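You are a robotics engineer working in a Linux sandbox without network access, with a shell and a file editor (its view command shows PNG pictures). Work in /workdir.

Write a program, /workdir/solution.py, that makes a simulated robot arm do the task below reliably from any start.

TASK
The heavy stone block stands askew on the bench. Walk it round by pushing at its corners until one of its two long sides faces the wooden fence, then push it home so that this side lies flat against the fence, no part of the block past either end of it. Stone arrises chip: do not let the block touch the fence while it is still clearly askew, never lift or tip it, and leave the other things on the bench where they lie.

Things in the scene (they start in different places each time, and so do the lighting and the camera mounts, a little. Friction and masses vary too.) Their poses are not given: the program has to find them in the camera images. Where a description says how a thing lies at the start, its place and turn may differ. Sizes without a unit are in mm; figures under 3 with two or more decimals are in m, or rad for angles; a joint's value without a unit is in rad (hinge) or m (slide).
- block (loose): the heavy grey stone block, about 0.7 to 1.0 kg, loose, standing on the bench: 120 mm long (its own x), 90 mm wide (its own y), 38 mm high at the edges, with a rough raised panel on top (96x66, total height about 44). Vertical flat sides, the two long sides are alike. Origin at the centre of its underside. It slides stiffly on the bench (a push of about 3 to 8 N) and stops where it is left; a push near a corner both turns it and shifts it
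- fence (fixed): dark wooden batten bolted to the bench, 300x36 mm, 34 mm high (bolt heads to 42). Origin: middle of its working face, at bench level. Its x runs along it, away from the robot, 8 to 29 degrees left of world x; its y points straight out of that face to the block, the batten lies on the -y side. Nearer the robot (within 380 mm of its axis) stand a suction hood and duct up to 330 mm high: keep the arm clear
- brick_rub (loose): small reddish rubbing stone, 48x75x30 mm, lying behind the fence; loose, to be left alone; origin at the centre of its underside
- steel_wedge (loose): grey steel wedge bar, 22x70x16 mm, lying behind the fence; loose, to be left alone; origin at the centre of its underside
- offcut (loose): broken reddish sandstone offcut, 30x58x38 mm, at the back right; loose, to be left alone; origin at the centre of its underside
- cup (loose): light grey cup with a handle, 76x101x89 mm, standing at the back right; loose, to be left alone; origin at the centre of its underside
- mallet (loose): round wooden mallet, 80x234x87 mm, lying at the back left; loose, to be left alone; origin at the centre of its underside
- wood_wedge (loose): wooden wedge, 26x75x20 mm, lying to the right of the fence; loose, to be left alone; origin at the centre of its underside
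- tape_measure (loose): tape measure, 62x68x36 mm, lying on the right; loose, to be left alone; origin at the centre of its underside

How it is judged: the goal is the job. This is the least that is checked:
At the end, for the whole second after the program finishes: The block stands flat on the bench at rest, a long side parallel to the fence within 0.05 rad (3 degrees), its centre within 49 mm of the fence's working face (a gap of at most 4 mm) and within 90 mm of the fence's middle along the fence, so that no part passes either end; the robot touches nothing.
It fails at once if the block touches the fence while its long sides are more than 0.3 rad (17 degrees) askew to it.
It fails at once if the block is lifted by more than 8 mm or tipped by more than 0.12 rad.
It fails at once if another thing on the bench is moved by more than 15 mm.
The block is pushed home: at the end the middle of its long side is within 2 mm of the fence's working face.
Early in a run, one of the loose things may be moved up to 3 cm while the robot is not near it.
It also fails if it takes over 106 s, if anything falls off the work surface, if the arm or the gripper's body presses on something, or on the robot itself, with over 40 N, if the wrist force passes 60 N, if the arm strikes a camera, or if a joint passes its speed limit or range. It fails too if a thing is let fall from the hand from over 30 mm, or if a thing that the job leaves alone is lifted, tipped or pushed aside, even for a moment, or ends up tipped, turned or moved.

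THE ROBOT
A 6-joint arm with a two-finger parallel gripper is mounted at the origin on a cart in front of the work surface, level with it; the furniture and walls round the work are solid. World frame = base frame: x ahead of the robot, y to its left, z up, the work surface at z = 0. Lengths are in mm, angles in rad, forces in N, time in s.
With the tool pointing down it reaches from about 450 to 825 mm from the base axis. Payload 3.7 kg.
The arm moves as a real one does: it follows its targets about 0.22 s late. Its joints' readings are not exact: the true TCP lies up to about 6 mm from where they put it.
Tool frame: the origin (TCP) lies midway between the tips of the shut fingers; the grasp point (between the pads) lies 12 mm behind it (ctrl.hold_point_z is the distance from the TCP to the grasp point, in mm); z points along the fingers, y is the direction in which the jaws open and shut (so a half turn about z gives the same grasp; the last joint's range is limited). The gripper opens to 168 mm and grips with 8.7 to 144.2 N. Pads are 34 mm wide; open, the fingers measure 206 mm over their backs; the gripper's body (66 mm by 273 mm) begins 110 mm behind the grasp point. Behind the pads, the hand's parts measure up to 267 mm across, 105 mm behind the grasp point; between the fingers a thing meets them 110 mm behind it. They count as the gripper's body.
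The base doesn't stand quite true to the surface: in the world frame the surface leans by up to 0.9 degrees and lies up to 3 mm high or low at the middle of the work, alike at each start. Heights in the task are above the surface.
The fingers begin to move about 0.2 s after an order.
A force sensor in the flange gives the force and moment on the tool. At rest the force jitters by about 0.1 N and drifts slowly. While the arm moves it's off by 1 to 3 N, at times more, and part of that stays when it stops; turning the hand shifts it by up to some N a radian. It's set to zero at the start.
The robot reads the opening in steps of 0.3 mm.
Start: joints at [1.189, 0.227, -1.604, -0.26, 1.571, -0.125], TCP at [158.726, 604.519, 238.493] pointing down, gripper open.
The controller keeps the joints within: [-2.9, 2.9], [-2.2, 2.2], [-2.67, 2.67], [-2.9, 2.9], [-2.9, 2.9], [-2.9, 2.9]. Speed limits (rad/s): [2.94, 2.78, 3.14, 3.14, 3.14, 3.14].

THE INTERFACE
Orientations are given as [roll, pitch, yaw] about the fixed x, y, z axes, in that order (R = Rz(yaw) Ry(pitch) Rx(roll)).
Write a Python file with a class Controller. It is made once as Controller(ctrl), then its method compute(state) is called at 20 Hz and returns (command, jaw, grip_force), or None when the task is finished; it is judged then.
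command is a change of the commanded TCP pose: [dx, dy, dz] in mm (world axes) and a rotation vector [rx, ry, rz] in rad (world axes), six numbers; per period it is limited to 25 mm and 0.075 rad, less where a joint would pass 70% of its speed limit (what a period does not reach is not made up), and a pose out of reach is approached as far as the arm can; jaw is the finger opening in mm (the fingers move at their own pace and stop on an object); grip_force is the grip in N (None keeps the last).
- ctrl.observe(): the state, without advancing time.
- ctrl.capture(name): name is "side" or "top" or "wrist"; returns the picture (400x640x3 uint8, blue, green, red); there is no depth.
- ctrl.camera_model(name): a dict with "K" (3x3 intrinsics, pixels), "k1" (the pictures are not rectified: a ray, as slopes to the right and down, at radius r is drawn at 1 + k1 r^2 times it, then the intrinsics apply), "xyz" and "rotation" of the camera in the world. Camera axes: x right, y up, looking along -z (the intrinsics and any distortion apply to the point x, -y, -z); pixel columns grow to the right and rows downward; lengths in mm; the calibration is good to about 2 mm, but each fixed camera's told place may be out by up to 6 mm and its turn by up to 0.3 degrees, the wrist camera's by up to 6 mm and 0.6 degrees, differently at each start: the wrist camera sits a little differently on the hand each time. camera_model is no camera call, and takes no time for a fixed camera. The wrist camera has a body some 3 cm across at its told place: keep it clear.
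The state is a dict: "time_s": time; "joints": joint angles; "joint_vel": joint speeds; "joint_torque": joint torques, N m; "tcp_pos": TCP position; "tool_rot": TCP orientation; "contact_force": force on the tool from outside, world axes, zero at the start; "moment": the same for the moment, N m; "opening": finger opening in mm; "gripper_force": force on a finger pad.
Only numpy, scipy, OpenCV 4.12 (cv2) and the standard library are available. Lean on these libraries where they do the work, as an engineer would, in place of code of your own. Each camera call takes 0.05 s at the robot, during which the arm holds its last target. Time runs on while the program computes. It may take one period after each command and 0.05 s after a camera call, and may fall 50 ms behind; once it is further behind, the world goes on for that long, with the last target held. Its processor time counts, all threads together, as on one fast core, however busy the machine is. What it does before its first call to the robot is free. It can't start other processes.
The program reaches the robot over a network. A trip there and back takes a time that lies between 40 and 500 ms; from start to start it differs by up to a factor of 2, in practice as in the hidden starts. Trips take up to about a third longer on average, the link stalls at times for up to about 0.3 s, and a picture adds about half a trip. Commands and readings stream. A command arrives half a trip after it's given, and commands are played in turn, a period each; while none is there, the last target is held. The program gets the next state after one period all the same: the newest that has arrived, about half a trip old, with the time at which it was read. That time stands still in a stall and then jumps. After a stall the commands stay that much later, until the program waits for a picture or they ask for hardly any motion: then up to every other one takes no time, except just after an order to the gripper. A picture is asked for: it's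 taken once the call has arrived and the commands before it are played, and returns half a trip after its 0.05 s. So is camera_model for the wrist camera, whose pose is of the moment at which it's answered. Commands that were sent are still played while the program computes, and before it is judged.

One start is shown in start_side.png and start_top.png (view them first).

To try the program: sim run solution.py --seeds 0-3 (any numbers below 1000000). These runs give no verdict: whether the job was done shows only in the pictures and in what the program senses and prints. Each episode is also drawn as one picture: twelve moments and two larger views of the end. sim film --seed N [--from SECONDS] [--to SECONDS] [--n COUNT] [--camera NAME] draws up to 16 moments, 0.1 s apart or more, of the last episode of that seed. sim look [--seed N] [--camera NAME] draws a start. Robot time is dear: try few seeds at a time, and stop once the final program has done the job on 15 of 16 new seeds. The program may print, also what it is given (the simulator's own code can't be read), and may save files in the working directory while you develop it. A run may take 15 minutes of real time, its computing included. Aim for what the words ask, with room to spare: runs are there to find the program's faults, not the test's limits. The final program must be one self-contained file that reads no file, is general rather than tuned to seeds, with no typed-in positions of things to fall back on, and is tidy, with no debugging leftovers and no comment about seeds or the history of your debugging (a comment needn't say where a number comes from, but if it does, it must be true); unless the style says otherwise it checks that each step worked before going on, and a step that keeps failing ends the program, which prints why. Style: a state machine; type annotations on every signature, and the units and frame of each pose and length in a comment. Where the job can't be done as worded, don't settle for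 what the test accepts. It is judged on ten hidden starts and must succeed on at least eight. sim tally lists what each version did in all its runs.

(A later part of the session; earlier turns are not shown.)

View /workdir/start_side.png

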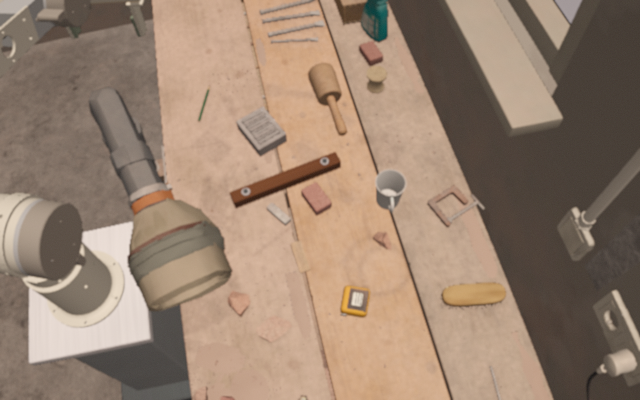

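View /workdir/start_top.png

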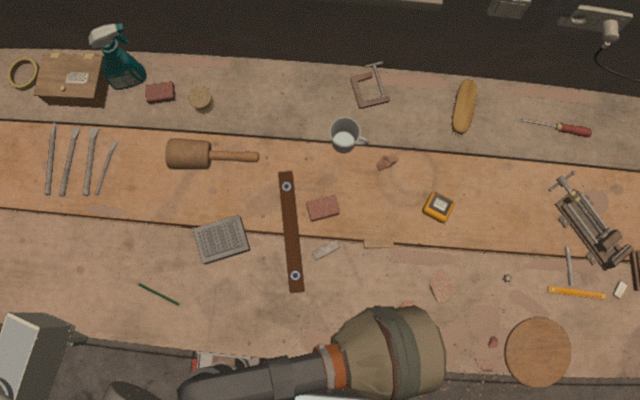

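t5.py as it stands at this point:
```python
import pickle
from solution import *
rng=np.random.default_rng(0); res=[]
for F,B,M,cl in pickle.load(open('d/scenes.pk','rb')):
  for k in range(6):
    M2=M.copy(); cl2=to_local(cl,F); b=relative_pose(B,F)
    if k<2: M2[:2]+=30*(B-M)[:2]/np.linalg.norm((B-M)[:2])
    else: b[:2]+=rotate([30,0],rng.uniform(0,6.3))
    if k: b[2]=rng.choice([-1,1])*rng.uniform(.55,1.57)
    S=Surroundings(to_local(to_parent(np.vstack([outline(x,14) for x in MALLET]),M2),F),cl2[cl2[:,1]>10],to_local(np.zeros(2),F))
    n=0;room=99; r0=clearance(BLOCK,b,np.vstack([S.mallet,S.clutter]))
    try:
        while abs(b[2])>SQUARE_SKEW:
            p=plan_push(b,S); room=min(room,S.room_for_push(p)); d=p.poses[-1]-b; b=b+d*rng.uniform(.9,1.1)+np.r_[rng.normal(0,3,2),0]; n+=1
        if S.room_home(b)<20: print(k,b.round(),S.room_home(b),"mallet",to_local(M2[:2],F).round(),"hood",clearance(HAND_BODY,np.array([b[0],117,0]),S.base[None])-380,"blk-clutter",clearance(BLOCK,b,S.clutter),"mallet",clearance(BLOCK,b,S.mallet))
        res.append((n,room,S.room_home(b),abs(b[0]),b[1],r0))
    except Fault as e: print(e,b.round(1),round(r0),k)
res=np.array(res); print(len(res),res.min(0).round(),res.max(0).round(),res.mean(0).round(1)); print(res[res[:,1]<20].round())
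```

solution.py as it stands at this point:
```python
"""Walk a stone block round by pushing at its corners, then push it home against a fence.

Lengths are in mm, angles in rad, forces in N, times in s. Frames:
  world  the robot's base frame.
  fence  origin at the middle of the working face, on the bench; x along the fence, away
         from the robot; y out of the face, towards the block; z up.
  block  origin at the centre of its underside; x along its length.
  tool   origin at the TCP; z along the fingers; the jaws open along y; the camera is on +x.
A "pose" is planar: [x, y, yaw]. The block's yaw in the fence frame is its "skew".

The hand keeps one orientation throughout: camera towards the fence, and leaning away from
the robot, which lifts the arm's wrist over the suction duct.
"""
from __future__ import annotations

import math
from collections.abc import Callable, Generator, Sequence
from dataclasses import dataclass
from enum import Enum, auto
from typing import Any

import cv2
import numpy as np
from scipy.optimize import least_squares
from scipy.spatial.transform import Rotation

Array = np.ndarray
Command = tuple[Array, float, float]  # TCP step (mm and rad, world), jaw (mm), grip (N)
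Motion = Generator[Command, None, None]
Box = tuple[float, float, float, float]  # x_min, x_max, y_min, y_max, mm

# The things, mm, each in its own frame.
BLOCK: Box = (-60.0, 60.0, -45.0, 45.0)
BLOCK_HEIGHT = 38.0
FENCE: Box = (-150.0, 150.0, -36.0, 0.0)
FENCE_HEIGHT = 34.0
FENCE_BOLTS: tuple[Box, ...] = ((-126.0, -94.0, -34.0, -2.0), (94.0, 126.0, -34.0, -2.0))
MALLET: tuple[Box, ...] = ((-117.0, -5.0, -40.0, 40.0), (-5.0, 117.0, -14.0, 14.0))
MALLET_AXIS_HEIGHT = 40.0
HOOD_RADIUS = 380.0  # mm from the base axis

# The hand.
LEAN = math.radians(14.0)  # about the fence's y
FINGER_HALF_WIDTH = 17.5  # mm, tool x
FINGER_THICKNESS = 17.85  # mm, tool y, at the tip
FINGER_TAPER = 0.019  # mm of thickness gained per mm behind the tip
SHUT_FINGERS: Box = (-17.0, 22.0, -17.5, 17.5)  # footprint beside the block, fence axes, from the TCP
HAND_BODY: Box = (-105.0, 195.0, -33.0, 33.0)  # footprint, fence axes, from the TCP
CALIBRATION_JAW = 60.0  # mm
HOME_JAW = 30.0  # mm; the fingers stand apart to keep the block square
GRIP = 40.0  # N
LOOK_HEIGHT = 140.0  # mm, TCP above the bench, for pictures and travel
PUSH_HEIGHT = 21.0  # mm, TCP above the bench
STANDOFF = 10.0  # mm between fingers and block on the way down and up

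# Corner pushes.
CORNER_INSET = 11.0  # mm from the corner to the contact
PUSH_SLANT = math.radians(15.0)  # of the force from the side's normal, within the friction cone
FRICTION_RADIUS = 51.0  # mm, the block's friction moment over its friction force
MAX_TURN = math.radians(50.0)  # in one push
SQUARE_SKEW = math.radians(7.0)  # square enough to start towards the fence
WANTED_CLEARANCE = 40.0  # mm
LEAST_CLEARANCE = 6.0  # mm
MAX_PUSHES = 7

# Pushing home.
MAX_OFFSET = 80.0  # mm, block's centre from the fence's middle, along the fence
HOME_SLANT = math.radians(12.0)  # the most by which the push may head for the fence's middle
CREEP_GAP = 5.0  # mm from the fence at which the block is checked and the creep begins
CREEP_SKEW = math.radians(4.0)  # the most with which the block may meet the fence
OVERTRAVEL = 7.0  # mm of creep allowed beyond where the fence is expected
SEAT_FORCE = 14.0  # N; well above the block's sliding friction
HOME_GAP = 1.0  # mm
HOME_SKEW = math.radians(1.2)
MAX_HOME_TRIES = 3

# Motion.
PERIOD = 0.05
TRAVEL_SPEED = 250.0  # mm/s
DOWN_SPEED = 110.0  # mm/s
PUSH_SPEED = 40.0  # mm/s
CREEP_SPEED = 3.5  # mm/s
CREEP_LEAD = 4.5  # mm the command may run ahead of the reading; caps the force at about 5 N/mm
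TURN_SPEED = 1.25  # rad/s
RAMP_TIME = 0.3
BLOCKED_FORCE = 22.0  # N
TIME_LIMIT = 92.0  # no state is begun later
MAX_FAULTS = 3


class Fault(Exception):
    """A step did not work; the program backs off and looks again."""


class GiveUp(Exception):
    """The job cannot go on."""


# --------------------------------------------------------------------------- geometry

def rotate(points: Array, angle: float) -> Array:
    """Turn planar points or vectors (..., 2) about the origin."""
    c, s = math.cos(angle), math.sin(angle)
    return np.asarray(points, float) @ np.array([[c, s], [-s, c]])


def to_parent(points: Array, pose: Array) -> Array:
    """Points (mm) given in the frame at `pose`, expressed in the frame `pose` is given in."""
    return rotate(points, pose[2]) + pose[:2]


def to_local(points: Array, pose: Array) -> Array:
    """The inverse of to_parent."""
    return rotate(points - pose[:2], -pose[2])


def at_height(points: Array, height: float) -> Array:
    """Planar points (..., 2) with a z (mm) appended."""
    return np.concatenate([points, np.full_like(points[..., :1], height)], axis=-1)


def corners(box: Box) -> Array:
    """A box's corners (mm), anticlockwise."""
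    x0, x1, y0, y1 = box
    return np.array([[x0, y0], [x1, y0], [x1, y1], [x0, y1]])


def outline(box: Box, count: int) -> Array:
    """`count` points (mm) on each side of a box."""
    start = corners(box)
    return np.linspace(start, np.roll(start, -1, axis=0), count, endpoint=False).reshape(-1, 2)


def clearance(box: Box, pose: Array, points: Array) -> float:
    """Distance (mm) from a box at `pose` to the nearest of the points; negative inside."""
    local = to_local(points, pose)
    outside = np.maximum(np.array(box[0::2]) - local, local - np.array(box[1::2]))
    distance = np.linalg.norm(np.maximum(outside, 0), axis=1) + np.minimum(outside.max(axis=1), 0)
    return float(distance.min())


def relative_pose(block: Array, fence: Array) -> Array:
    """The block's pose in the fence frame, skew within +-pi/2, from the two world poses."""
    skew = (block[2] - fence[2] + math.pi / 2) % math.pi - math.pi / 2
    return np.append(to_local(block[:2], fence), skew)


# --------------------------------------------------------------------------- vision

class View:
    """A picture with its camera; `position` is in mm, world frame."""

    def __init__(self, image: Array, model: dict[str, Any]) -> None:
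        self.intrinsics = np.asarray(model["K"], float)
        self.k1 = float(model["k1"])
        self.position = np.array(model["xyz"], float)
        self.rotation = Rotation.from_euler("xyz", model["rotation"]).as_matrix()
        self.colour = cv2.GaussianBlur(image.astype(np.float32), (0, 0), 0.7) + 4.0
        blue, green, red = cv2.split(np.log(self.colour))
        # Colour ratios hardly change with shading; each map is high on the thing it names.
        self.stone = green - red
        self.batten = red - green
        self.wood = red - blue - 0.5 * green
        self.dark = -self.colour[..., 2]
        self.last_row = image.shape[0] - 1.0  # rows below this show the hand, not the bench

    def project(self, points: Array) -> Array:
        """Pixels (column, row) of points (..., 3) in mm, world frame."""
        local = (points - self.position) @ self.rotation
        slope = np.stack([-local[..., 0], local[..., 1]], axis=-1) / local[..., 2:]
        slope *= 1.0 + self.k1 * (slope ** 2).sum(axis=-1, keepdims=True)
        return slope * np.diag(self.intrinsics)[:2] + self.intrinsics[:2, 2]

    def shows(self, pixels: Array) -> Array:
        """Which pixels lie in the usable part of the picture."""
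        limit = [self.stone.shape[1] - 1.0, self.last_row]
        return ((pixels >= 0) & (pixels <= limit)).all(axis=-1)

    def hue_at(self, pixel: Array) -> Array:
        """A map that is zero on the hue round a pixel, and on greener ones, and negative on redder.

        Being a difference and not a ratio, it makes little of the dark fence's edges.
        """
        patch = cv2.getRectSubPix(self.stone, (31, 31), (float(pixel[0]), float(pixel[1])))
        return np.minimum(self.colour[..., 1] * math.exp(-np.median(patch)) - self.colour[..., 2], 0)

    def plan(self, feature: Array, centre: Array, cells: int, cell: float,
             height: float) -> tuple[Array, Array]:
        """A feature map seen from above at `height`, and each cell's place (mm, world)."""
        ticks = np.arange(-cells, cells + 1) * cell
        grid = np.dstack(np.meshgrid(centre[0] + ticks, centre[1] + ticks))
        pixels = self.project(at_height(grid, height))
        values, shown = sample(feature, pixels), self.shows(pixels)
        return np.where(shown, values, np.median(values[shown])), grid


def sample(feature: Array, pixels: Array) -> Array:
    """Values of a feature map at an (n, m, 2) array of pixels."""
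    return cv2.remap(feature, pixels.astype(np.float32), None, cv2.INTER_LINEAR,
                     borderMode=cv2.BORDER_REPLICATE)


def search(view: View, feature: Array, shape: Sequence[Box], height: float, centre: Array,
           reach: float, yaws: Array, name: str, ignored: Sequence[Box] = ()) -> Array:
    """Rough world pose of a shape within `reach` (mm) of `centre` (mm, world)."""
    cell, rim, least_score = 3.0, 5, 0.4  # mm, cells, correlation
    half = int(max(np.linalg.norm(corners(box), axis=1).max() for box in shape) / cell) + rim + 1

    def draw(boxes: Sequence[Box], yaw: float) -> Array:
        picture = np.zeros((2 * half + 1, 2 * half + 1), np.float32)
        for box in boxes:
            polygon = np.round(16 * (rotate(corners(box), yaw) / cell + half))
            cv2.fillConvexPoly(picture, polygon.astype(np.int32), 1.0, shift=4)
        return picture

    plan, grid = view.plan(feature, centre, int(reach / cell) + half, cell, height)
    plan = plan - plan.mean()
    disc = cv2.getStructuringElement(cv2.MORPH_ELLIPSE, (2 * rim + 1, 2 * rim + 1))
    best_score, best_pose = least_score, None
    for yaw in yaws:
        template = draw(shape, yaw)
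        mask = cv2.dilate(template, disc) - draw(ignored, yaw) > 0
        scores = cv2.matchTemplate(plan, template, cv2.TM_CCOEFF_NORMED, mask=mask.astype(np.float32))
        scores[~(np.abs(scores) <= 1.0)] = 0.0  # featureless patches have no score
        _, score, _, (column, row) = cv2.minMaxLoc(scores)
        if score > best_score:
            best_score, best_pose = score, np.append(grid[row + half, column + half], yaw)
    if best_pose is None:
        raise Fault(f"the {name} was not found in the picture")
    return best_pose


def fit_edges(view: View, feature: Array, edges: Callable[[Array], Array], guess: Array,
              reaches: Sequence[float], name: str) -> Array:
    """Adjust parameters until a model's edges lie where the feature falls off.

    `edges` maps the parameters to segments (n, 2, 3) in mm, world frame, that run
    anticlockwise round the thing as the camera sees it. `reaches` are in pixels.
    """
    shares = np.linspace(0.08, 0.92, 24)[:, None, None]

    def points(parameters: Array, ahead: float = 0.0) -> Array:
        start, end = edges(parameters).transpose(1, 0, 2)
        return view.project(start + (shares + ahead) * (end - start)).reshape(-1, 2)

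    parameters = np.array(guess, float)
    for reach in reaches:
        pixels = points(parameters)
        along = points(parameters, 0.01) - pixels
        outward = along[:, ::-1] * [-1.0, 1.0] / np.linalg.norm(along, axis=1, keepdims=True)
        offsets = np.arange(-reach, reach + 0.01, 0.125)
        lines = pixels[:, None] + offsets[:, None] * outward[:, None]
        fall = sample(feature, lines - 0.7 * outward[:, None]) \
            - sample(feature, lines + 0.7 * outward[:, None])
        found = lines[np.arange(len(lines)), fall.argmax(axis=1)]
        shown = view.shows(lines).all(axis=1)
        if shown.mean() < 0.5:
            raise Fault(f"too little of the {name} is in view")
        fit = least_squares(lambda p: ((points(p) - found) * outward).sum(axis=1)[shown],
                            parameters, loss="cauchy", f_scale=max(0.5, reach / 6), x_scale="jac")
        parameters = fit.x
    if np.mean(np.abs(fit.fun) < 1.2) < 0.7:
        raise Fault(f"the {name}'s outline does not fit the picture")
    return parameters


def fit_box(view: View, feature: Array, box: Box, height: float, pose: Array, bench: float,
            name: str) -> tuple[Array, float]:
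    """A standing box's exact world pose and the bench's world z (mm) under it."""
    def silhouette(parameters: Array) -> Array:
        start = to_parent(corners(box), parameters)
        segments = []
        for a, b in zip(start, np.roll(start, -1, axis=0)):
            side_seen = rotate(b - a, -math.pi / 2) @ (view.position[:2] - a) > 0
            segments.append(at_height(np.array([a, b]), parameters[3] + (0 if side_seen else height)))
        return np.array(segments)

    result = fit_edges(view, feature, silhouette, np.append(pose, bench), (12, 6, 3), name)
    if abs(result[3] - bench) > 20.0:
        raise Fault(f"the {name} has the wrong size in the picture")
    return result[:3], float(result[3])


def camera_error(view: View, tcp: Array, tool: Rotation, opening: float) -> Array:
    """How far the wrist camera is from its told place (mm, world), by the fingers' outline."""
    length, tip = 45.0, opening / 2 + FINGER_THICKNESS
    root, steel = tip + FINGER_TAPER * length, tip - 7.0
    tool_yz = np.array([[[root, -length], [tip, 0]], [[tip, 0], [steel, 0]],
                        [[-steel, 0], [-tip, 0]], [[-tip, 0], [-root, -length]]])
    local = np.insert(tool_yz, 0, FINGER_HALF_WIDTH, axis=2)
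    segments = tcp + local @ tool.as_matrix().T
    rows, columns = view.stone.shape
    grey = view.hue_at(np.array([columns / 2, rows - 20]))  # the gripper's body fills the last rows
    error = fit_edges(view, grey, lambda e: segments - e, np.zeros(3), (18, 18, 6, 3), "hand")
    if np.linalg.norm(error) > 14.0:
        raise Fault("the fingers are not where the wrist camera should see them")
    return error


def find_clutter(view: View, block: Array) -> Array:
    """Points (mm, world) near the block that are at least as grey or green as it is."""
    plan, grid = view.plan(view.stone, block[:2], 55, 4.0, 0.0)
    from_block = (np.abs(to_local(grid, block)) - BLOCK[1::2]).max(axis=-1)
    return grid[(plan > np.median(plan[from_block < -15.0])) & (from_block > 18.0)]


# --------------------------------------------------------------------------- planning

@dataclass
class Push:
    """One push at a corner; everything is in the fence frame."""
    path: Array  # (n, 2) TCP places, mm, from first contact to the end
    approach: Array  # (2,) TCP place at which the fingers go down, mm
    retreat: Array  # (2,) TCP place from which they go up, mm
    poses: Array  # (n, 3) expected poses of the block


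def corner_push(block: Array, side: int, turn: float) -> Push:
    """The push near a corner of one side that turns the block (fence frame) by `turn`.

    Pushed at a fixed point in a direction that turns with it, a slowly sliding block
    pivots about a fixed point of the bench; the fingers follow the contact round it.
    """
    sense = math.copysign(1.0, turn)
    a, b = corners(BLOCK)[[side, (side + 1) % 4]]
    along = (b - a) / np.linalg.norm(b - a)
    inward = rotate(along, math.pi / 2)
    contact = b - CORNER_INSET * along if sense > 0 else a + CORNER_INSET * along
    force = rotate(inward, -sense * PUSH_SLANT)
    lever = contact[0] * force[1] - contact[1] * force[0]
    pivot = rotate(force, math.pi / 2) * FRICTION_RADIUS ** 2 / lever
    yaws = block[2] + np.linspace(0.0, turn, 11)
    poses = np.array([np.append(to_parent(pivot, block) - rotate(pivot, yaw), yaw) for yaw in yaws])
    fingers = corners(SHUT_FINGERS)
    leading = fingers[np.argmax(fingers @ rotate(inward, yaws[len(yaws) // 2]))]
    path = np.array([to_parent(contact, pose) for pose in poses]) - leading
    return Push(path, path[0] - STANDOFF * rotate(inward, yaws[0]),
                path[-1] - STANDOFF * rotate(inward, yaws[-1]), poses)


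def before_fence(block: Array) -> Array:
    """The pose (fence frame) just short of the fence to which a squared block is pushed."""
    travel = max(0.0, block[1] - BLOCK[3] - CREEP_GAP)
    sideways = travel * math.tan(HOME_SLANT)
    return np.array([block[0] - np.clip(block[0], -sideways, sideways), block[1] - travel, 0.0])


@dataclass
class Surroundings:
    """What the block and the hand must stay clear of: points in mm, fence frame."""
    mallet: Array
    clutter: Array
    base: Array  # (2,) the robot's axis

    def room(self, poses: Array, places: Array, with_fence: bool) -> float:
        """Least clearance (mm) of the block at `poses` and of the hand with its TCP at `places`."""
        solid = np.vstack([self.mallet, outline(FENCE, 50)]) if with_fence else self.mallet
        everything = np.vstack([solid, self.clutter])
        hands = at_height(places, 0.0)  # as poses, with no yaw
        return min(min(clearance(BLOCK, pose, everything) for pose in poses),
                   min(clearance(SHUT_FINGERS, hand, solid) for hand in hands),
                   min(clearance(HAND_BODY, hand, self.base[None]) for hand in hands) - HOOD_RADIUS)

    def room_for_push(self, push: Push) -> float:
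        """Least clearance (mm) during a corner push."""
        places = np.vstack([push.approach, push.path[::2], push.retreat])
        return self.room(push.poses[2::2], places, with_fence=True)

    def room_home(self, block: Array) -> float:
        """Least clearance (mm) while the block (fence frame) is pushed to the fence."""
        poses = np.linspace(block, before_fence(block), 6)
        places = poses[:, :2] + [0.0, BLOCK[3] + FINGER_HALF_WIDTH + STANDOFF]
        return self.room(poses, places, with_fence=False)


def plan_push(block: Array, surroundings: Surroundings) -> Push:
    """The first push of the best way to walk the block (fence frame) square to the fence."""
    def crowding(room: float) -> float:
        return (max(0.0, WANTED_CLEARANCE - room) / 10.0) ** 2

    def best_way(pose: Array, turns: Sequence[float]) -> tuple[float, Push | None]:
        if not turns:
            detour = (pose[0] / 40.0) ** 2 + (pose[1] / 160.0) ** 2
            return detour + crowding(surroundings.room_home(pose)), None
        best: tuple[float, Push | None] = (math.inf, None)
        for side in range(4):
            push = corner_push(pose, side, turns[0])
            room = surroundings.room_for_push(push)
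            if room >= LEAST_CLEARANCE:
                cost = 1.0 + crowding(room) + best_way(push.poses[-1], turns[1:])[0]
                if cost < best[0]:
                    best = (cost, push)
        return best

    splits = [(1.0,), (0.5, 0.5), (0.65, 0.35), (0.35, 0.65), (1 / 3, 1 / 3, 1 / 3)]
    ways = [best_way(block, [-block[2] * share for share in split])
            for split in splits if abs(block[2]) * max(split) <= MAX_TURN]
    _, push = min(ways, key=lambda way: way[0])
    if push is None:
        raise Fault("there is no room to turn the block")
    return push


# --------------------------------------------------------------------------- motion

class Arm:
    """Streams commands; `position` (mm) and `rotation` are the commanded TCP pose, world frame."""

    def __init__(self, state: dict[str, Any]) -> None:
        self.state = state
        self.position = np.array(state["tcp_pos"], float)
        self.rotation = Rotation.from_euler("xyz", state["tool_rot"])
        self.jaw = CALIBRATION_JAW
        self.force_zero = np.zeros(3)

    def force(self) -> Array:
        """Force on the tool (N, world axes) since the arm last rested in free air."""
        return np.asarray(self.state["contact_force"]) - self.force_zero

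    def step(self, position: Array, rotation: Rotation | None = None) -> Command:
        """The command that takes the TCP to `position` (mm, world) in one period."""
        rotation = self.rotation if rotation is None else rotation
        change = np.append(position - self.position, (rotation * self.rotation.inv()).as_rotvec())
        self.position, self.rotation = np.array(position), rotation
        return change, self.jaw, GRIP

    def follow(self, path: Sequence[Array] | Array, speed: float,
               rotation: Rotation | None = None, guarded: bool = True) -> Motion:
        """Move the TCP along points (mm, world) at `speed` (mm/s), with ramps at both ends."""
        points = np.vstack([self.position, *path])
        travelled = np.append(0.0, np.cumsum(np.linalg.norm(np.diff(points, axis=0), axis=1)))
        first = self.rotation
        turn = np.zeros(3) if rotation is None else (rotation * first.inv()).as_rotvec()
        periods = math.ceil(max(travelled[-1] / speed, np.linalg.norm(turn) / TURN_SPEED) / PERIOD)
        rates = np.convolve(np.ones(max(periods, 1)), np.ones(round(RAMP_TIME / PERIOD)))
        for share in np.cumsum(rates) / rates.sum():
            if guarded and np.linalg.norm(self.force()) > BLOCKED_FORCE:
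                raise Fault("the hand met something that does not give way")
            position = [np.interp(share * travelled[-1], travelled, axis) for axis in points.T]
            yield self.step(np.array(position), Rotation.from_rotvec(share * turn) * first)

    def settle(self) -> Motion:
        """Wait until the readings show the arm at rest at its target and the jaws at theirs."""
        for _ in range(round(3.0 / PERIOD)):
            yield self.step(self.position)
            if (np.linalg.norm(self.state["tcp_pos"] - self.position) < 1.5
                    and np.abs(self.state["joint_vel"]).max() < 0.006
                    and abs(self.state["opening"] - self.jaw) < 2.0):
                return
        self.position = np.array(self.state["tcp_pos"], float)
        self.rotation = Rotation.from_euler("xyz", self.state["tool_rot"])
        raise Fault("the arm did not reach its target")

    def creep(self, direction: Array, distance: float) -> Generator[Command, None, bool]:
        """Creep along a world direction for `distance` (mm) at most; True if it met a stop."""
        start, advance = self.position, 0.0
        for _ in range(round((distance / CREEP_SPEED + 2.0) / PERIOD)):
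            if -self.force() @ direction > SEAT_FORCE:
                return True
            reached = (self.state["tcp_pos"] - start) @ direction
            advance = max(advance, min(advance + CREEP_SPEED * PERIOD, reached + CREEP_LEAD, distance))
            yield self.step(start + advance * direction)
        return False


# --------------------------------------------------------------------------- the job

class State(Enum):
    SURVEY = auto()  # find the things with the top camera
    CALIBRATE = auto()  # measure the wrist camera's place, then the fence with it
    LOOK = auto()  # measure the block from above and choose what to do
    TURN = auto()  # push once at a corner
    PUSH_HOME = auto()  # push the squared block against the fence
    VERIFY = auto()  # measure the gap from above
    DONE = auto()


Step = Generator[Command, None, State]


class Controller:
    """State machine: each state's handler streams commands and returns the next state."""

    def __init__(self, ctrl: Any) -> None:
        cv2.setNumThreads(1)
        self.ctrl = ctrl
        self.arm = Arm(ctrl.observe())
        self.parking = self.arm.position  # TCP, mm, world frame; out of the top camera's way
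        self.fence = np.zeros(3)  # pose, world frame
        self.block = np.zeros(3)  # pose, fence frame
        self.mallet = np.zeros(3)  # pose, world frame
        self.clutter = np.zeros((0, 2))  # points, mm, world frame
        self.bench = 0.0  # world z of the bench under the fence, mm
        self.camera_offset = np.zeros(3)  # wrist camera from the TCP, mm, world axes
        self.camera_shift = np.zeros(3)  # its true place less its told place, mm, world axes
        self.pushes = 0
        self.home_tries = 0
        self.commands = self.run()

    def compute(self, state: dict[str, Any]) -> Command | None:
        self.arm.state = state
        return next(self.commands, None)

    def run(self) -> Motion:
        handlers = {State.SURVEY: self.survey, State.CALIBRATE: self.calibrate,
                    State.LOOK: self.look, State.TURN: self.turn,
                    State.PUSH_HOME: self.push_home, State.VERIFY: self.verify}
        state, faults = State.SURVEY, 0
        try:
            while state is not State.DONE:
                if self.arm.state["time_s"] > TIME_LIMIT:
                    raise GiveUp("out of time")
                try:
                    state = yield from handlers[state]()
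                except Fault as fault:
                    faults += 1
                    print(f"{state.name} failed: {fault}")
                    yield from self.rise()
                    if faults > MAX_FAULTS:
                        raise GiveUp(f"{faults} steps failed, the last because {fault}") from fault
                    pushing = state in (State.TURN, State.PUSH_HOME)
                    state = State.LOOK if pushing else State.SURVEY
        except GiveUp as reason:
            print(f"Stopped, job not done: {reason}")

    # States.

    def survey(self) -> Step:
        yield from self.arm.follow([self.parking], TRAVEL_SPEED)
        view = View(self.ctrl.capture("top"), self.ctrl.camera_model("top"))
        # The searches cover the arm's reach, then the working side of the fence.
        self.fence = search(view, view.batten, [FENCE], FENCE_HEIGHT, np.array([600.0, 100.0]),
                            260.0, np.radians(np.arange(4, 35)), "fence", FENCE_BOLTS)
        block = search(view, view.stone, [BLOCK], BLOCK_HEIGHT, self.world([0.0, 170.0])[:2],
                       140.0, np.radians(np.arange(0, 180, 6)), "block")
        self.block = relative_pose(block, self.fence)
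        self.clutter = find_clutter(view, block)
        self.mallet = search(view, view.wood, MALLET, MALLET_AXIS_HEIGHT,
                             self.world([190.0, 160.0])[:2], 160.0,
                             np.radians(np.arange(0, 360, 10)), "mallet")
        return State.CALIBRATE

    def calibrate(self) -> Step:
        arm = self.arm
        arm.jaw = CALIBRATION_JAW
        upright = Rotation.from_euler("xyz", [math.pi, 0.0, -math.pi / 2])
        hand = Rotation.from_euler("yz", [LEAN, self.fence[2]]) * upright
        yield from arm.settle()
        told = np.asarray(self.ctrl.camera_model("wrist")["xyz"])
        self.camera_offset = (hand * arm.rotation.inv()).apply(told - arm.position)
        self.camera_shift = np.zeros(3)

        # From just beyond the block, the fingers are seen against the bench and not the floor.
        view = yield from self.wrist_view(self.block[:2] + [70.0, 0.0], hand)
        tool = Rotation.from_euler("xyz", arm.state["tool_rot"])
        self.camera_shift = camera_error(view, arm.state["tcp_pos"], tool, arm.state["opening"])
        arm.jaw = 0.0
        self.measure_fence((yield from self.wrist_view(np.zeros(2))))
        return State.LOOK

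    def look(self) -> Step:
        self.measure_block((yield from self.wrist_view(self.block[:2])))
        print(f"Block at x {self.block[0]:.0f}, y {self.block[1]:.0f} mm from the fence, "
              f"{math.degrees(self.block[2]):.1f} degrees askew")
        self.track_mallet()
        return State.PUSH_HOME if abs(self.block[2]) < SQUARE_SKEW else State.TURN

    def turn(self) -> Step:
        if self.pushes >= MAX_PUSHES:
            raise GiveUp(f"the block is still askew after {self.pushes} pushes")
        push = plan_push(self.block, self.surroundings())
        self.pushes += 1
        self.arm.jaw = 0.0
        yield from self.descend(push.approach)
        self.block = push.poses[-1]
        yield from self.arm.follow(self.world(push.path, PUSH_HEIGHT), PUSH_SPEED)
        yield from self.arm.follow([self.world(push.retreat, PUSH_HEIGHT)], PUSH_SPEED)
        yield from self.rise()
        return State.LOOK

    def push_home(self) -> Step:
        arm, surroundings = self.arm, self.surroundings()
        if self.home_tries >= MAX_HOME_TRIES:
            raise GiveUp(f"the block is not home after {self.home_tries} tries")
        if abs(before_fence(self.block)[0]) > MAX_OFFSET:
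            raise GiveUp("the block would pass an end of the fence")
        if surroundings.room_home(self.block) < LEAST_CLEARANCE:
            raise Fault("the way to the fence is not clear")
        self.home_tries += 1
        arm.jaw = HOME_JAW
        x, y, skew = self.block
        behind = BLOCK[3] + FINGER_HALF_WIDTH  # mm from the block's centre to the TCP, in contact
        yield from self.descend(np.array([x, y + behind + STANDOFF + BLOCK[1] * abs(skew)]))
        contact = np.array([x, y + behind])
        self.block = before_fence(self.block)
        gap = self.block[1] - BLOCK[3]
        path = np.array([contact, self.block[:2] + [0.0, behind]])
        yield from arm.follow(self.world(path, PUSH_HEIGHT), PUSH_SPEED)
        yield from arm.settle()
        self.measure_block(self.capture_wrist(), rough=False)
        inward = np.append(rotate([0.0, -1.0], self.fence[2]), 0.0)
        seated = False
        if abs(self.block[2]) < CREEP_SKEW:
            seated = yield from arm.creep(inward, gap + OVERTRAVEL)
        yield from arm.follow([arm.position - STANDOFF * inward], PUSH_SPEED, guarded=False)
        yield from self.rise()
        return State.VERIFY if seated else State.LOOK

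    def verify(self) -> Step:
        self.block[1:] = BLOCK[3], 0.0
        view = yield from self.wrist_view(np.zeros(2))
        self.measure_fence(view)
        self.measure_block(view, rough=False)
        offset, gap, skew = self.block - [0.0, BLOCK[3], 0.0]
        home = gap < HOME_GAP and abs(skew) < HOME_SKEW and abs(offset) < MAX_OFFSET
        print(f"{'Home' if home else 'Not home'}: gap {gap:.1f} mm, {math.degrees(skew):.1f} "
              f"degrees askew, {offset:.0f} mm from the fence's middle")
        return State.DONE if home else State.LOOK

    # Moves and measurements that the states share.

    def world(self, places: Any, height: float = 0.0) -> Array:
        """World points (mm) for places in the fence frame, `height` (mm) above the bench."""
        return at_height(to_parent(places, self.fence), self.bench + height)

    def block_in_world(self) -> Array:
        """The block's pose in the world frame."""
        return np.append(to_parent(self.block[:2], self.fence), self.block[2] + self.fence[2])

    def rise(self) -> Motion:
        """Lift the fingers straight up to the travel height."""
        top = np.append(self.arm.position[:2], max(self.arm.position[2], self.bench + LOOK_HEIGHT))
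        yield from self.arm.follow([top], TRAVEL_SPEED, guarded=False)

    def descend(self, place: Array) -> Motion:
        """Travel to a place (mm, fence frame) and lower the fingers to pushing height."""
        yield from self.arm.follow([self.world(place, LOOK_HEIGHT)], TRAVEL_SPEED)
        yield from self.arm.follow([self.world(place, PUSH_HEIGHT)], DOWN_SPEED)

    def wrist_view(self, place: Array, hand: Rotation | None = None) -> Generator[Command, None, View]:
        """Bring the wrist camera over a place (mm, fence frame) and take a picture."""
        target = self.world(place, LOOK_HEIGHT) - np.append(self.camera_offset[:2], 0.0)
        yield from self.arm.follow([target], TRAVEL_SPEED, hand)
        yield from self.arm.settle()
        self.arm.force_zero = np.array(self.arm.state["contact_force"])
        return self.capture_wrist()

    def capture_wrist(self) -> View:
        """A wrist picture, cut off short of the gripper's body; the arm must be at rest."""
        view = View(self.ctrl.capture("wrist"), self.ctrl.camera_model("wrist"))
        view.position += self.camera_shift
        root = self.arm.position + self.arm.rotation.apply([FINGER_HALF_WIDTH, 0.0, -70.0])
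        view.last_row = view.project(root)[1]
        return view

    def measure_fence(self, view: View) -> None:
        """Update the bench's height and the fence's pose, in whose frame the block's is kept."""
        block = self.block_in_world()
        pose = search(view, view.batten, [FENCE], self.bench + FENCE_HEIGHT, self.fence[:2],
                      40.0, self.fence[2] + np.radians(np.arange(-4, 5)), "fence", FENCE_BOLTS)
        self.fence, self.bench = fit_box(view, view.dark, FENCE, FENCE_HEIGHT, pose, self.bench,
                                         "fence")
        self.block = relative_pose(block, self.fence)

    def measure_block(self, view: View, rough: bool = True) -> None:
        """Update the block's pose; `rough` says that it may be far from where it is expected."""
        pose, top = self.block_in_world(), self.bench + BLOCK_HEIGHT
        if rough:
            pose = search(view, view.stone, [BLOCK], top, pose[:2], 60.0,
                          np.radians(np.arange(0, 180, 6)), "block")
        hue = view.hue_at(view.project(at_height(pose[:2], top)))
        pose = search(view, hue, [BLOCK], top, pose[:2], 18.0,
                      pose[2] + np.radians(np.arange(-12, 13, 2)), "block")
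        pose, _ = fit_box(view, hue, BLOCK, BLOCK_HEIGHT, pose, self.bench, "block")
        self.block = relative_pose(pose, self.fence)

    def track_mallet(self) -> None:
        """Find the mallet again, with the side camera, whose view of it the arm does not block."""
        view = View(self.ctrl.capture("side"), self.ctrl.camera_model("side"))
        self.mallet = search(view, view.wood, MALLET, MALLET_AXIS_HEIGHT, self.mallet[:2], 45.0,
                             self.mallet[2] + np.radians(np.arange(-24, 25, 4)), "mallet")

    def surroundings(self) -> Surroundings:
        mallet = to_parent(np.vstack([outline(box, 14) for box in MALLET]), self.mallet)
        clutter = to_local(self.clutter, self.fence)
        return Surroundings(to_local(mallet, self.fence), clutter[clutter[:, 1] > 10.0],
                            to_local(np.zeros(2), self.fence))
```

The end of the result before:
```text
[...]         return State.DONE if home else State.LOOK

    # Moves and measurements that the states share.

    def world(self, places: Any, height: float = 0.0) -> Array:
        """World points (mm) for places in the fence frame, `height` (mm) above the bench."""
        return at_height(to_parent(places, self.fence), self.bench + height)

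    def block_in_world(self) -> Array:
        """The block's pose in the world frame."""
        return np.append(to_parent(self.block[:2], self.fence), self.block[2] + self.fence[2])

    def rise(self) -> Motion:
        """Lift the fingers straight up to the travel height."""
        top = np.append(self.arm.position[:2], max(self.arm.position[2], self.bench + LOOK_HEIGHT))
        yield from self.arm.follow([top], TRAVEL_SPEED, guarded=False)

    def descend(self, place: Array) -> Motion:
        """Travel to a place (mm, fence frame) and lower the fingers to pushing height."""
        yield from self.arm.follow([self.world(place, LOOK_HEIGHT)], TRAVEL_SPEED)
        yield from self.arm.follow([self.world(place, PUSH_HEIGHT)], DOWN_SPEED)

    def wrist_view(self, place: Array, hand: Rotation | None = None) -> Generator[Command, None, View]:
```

```bash
cd /workdir; python3 - <<'E'
s=open('solution.py').read()
def R(a,b):
    global s
    assert s.count(a)==1,a
    s=s.replace(a,b)
R('''            seated = yield from arm.creep(''','''            # The block lies along the fingers, so turning the hand takes out the last of the skew.
            trimmed = Rotation.from_euler("z", -self.block[2]) * arm.rotation
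            yield from arm.follow([arm.position], PUSH_SPEED, trimmed)
            seated = yield from arm.creep(''')
R("self.position) < 1.5","self.position) < 3.0")
R("# mm the command may run ahead of the reading; caps the force at about 5 N/mm","# mm the command may run ahead of the reading; at about 5 N/mm, this caps the force")
open('solution.py','w').write(s)
E
sim run solution.py --seeds 107 | grep -v drawn;  sim run solution.py --seeds 200-203 | grep -v drawn
```

```text
seed 107: ran (36.49 s, 1.15 s of it while the program computed)
  peaks (forces smoothed over 0.04 s; joint_speed as a share of its limit): {'wrist_N': 18.03, 'joint_speed': 0.3}
  printed:
    Block at x -0, y 153 mm from the fence, -35.7 degrees askew
    Block at x -11, y 131 mm from the fence, 2.2 degrees askew
    Home: gap -0.3 mm, 0.0 degrees askew, -2 mm from the fence's middle
1 run
seed 200: ran (43.34 s, 1.43 s of it while the program computed)
  peaks (forces smoothed over 0.04 s; joint_speed as a share of its limit): {'wrist_N': 18.51, 'joint_speed': 0.3}
  printed:
    Block at x 4, y 167 mm from the fence, 76.0 degrees askew
    Block at x -14, y 134 mm from the fence, 24.4 degrees askew
    Block at x -7, y 119 mm from the fence, -1.0 degrees askew
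    Home: gap -0.5 mm, 0.0 degrees askew, 0 mm from the fence's middle
seed 201: ran (44.1 s, 1.37 s of it while the program computed)
  peaks (forces smoothed over 0.04 s; joint_speed as a share of its limit): {'wrist_N': 17.37, 'joint_speed': 0.3}
  printed:
    Block at x 8, y 166 mm from the fence, -85.4 degrees askew
    Block at x 16, y 134 mm from the fence, -40.2 degrees askew
    Block at x 2, y 112 mm from the fence, 2.4 degrees askew
    Home: gap -0.6 mm, 0.1 degrees askew, -1 mm from the fence's middle
seed 202: ran (37.18 s, 1.48 s of it while the program computed)
  peaks (forces smoothed over 0.04 s; joint_speed as a share of its limit): {'wrist_N': 4.02, 'joint_speed': 0.3}
  printed:
    Block at x -10, y 164 mm from the fence, -52.6 degrees askew
    Block at x -25, y 180 mm from the fence, -24.6 degrees askew
    Block at x -46, y 188 mm from the fence, 1.5 degrees askew
    PUSH_HOME failed: the way to the fence is not clear
    Block at x -46, y 187 mm from the fence, 1.5 degrees askew
    PUSH_HOME failed: the way to the fence is not clear
    Block at x -46, y 188 mm from the fence, 1.4 degrees askew
    PUSH_HOME failed: the way to the fence is not clear
    Block at x -46, y 189 mm from the fence, 1.5 degrees askew
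    PUSH_HOME failed: the way to the fence is not clear
    Stopped, job not done: 4 steps failed, the last because the way to the fence is not clear
seed 203: ran (40.7 s, 1.38 s of it while the program computed)
  peaks (forces smoothed over 0.04 s; joint_speed as a share of its limit): {'wrist_N': 17.02, 'joint_speed': 0.3}
  printed:
    Block at x -10, y 176 mm from the fence, 83.2 degrees askew
    Block at x -20, y 144 mm from the fence, 38.6 degrees askew
    Block at x -7, y 122 mm from the fence, -2.1 degrees askew
    Home: gap -0.1 mm, 0.2 degrees askew, 1 mm from the fence's middle
4 run
```

```bash
cd /workdir; cat solution.py dbg.txt > dbg.py; sim run dbg.py --seeds 202 | grep -v "Block at"
```

View /workdir/pics/film_46_202.png

```text
seed 202: ran (37.18 s, 1.48 s of it while the program computed)
  peaks (forces smoothed over 0.04 s; joint_speed as a share of its limit): {'wrist_N': 4.02, 'joint_speed': 0.3}
  printed:
       t 10.3 [-10.4 163.6] -52.6 bench 1.1 shift [-0.4 -5.5  2.4] F [478. 144.] M [689. 365.]
       plan [-25. 183.] room 81 from [ 80. -45.] to skew -26
       t 19.2 [-25.2 180.2] -24.58 bench 1.1 shift [-0.4 -5.5  2.4] F [478. 144.] M [686. 368.]
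       plan [-46. 191.] room 61 from [ 86. -12.] to skew 0
       t 27.9 [-46.2 188.4] 1.54 bench 1.1 shift [-0.4 -5.5  2.4] F [478. 144.] M [686. 368.]
    PUSH_HOME failed: the way to the fence is not clear
       t 29.9 [-46.3 186.8] 1.5 bench 1.1 shift [-0.4 -5.5  2.4] F [478. 144.] M [686. 368.]
    PUSH_HOME failed: the way to the fence is not clear
       t 31.9 [-46.2 187.6] 1.41 bench 1.1 shift [-0.4 -5.5  2.4] F [478. 144.] M [686. 368.]
    PUSH_HOME failed: the way to the fence is not clear
       t 33.9 [-46.2 188.9] 1.48 bench 1.1 shift [-0.4 -5.5  2.4] F [478. 144.] M [686. 368.]
    PUSH_HOME failed: the way to the fence is not clear
    Stopped, job not done: 4 steps failed, the last because the way to the fence is not clear
       file 2180
seed 202 drawn, picture: /workdir/pics/film_47_202.png
1 run
```

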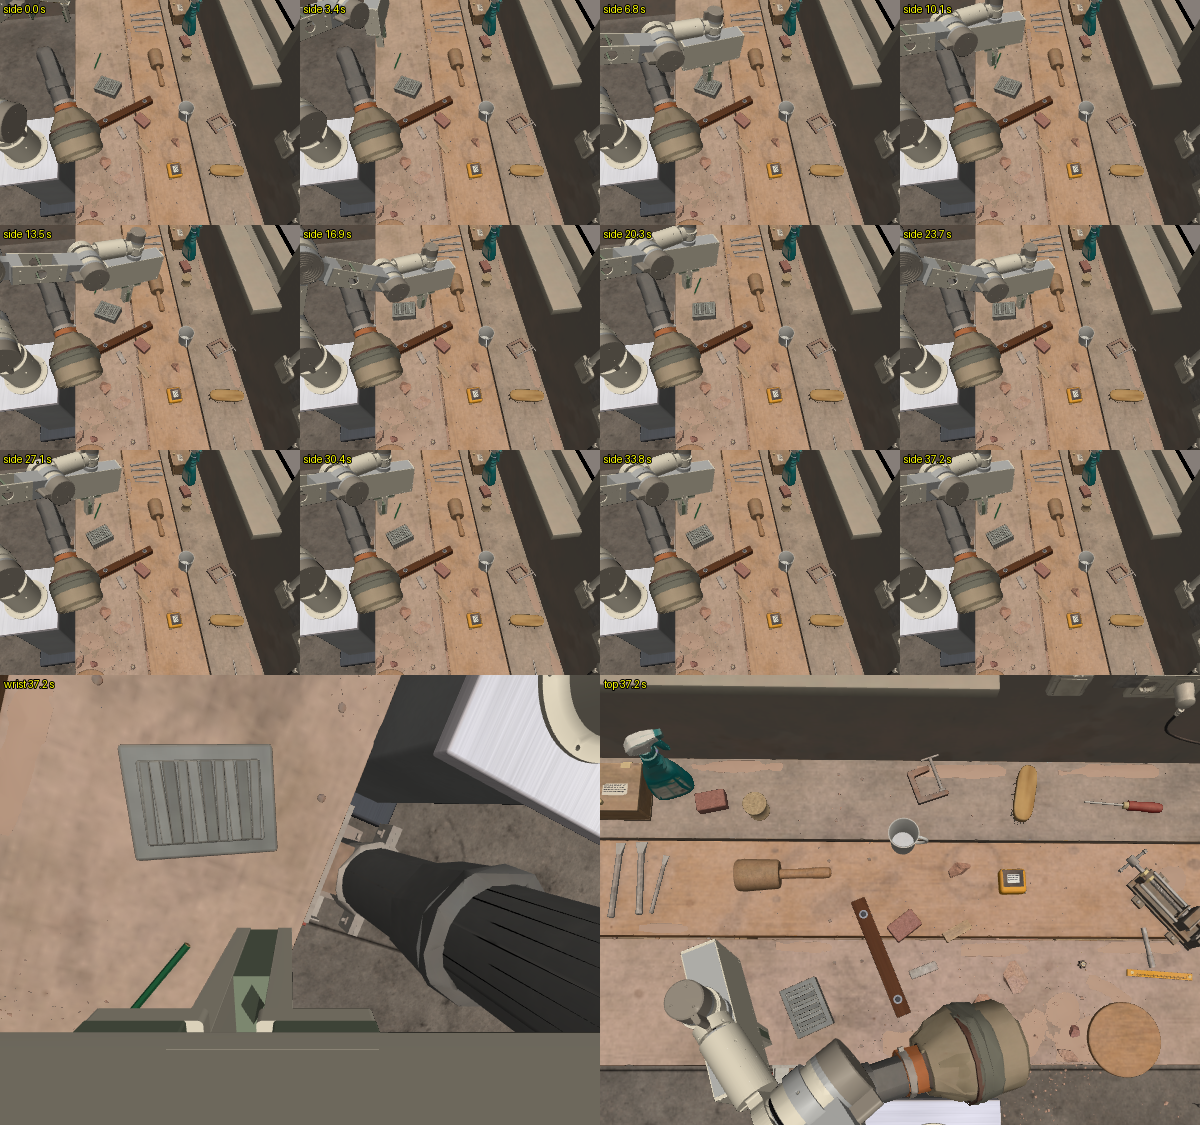

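```bash
cd /workdir; cp solution.py old/v8.py; python3 - <<'E'
s=open('solution.py').read()
def R(a,b):
    global s
    assert s.count(a)==1,a
    s=s.replace(a,b)
def B(a,b,new):
    global s
    i=s.index(a); j=s.index(b,i); s=s[:i]+new+s[j:]
R('''The hand keeps one orientation throughout: camera towards the fence, and leaning away from
the robot, which lifts the arm's wrist over the suction duct.
''','''The hand always leans away from the robot, which lifts the arm's wrist over the suction duct.
For pictures and for the push home its long body lies along the fence; for corner pushes it
lies across, which leaves room for the corners nearest the robot.
''')
B("LEAN = math","FINGER_HALF",'''ALONG_LEAN = math.radians(15.0)  # about the fence's y; the body's low end still clears the mallet
ACROSS_LEAN = math.radians(20.0)
''')
B("SHUT_FINGERS:","CALIBRATION_JAW",'''# Footprints, mm from the TCP in fence axes; the fingers' are at the height of the block.
SHUT_FINGERS: Box = (-16.5, 24.0, -18.0, 18.0)
PARTED_FINGERS: Box = (-32.0, 38.0, -17.5, 17.5)
BODY_ALONG: Box = (-101.0, 197.0, -33.0, 33.0)
BODY_ACROSS: Box = (0.0, 117.0, -137.0, 137.0)
NEAREST_REACH = 420.0  # mm from the base axis to the TCP of the leaning hand
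''')
R("LOOK_HEIGHT = 140.0  # mm, TCP above the bench, for pictures and travel","LOOK_HEIGHT = 185.0  # mm, TCP above the bench, for pictures and travel")
R("PUSH_HEIGHT = 21.0","PUSH_HEIGHT = 23.0")
R("DOWN_SPEED = 110.0","DOWN_SPEED = 130.0")
R("# the most by which the push may head for the fence's middle","# the most by which the push may head along the fence")
B("def clearance(","def relative_pose",'''def clearance(box: Box, poses: Array, points: Array) -> float:
    """Least distance (mm) from a box at any of the poses to any of the points; negative inside."""
    local = np.vstack([to_local(points, pose) for pose in poses])
    outside = np.maximum(np.array(box[0::2]) - local, local - np.array(box[1::2]))
    distance = np.linalg.norm(np.maximum(outside, 0), axis=1) + np.minimum(outside.max(axis=1), 0)
    return float(distance.min())


''')
B("def before_fence","def plan_push",'''@dataclass
class Surroundings:
    """What the block and the hand must stay clear of: points in mm, fence frame."""
    mallet: Array
    clutter: Array
    base: Array  # (2,) the robot's axis

    def room(self, poses: Array, places: Array, fingers: Box, body: Box, solid: Array) -> float:
        """Least clearance (mm) of the block at `poses` and of the hand with its TCP at `places`."""
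        hands = at_height(places, 0.0)  # as poses, with no yaw
        return min(clearance(BLOCK, poses, np.vstack([solid, self.clutter])),
                   clearance(fingers, hands, solid),
                   clearance(body, hands, self.base[None]) - HOOD_RADIUS,
                   np.linalg.norm(places - self.base, axis=1).min() - NEAREST_REACH)

    def room_for_push(self, push: Push) -> float:
        """Least clearance (mm) during a corner push."""
        places = np.vstack([push.approach, push.path[::2], push.retreat])
        solid = np.vstack([self.mallet, outline(FENCE, 50)])
        return self.room(push.poses[2::2], places, SHUT_FINGERS, BODY_ACROSS, solid)

    def room_home(self, block: Array, goal: Array) -> float:
        """Least clearance (mm) while the squared block is pushed from one pose to another."""
        poses = np.linspace(block, goal, 5)
        places = poses[:, :2] + [0.0, BLOCK[3] + FINGER_HALF_WIDTH + STANDOFF]
        return self.room(poses, places, PARTED_FINGERS, BODY_ALONG, self.mallet)


def crowding(room: float) -> float:
    """The cost of a clearance (mm), on a scale where one more push costs 1."""
    return (max(0.0, WANTED_CLEARANCE - room) / 10.0) ** 2 if room >= LEAST_CLEARANCE else math.inf


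def plan_home(block: Array, surroundings: Surroundings) -> tuple[float, Array]:
    """The best pose (fence frame) just short of the fence for a squared block, after its cost."""
    travel = max(0.0, block[1] - BLOCK[3] - CREEP_GAP)
    ways = []
    for slant in np.linspace(-HOME_SLANT, HOME_SLANT, 5):
        goal = np.array([block[0] + travel * math.tan(slant), block[1] - travel, 0.0])
        cost = (goal[0] / 40.0) ** 2 + (travel / 120.0) ** 2 + abs(slant)
        cost += crowding(surroundings.room_home(block, goal))
        ways.append((cost if abs(goal[0]) < MAX_OFFSET else math.inf, goal))
    return min(ways, key=lambda way: way[0])


''')
B("    def crowding(room","    splits = ",'''    def best_way(pose: Array, turns: Sequence[float]) -> tuple[float, Push | None]:
        if not turns:
            return plan_home(pose, surroundings)[0], None
        best: tuple[float, Push | None] = (math.inf, None)
        for side in range(4):
            push = corner_push(pose, side, turns[0])
            cost = 1.0 + crowding(surroundings.room_for_push(push))
            if cost < best[0]:
                cost += best_way(push.poses[-1], turns[1:])[0]
            if cost < best[0]:
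                best = (cost, push)
        return best

''')
R('''        self.camera_offset = np.zeros(3)  # wrist camera from the TCP, mm, world axes
        self.camera_shift = np.zeros(3)  # its true place less its told place, mm, world axes
''','''        # The wrist camera, in mm and world axes, with the hand along the fence.
        self.camera_offset = np.zeros(3)  # its told place less the TCP's
        self.camera_shift = np.zeros(3)  # its true place less its told place
''')
B("        upright = Rot","        yield from arm.settle()","")
R("(hand * arm.rotation.inv())","(self.hand() * arm.rotation.inv())")
B("        # From just beyond","        tool = Rot",'''        # From here the fingers are seen against the bare strip between the fence and the block.
        view = yield from self.wrist_view(np.array([90.0, -150.0]))
''')
R("self.descend(push.approach)","self.descend(push.approach, self.hand(across=True))")
R("arm, surroundings = self.arm, self.surroundings()","arm = self.arm")
B("        if abs(before_fence","            raise Fault(\"the way",'''        cost, goal = plan_home(self.block, self.surroundings())
        if math.isinf(cost):
''')
R('''        yield from self.descend(np.array([x, y + behind + STANDOFF + BLOCK[1] * abs(skew)]))
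        contact = np.array([x, y + behind])
        self.block = before_fence(self.block)
        gap = self.block[1] - BLOCK[3]
        path = np.array([contact, self.block[:2] + [0.0, behind]])
''','''        path = np.array([[x, y], goal[:2]]) + [0.0, behind]
        yield from self.descend(path[0] + [0.0, STANDOFF + BLOCK[1] * abs(skew)], self.hand())
        self.block = goal
''')
R("gap + OVERTRAVEL","goal[1] - BLOCK[3] + OVERTRAVEL")
R('''    def block_in_world(''','''    def hand(self, across: bool = False) -> Rotation:
        """The tool's world orientation with the hand's body along the fence, or across it."""
        yaw, lean = (0.0, ACROSS_LEAN) if across else (-math.pi / 2, ALONG_LEAN)
        upright = Rotation.from_euler("xyz", [math.pi, 0.0, yaw])
        return Rotation.from_euler("yz", [lean, self.fence[2]]) * upright

    def block_in_world(''')
R("def descend(self, place: Array)","def descend(self, place: Array, hand: Rotation)")
R("[self.world(place, LOOK_HEIGHT)], TRAVEL_SPEED)","[self.world(place, LOOK_HEIGHT)], TRAVEL_SPEED, hand)")
R("place: Array, hand: Rotation | None = None) -> Gen","place: Array) -> Gen")
R("[target], TRAVEL_SPEED, hand)","[target], TRAVEL_SPEED, self.hand())")
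R("# mm the command may run ahead of the reading; at about 5 N/mm, this caps the force","# mm the command may lead the reading; at about 5 N/mm, this caps the force")
open('solution.py','w').write(s)
E
python3 -m pyflakes solution.py
cat > t5.py <<'E'
import pickle,time
from solution import *
rng=np.random.default_rng(0); res=[]; sc=pickle.load(open('d/scenes.pk','rb'))
pencil=np.linspace([343,415],[387,530],30); edge=np.linspace([292,150],[292,560],80)
for k in range(300):
    F=np.array([rng.uniform(470,580),rng.uniform(135,285),np.radians(rng.uniform(8,29))])
    if k%4==0: F[:2]=[rng.uniform(470,490),rng.uniform(135,160)]
    M=sc[k%20][2].copy(); b=np.array([rng.uniform(-27,27),rng.uniform(150,180),rng.choice([-1,1])*rng.uniform(.58,1.57)])
    if k%3==0: b[:2]+=rotate([30,0],rng.uniform(0,6.3))
    if k%3==1: M[:2]+=[-30,0]
    S=Surroundings(to_local(to_parent(np.vstack([outline(x,14) for x in MALLET]),M),F),to_local(np.vstack([pencil,edge]),F),to_local(np.zeros(2),F))
    n=0;room=99; r0=clearance(BLOCK,[b],np.vstack([S.mallet,S.clutter])); b0=b.copy(); t=time.time(); rad=999
    if r0<5: continue
    try:
        while abs(b[2])>SQUARE_SKEW:
            p=plan_push(b,S); room=min(room,S.room_for_push(p)); rad=min(rad,np.linalg.norm(p.approach-S.base)); d=p.poses[-1]-b; b=b+d*rng.uniform(.9,1.1)+np.r_[rng.normal(0,3,2),0]; n+=1
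        c,g=plan_home(b,S)
        if math.isinf(c): raise Fault('home')
        res.append((n,room,S.room_home(b,g),abs(g[0]),b[1],r0,rad,time.time()-t))
    except Fault as e: print(e,F.round(2),b0.round(1),b.round(1),round(r0),k%3)
np.set_printoptions(suppress=True)
res=np.array(res); print(len(res),res.min(0).round(),res.max(0).round(1),res.mean(0).round(1),sep='\n'); print(res[res[:,1:3].min(1)<18].round())
E
python3 t5.py
```

```text
there is no room to turn the block [4.7304e+02 1.5012e+02 3.4000e-01] [-48.3 168.1  -1.3] [-48.3 168.1  -1.3] 9 0
291
[  1.  12.  16.   0.  83.   6. 440.   0.]
[  3.   99.  135.5  41.9 227.  164.1 763.7   0.7]
[  1.7  52.6  64.4   9.6 130.5  70.8 572.7   0.3]
[[  2.  13.  45.  30.  83.   9. 520.   0.]
 [  2.  12.  68.  13. 157.   8. 525.   0.]
 [  2.  17.  54.   7. 138.   7. 571.   0.]
 [  2.  17.  54.   7. 131.   6. 524.   0.]
 [  1.  17.  32.  16. 141.  15. 538.   0.]
 [  2.  14.  42.   7. 128.  20. 450.   0.]
 [  2.  18.  63.  16. 108.   9. 541.   0.]
 [  1.  24.  16.  13. 140.  23. 479.   0.]]
```

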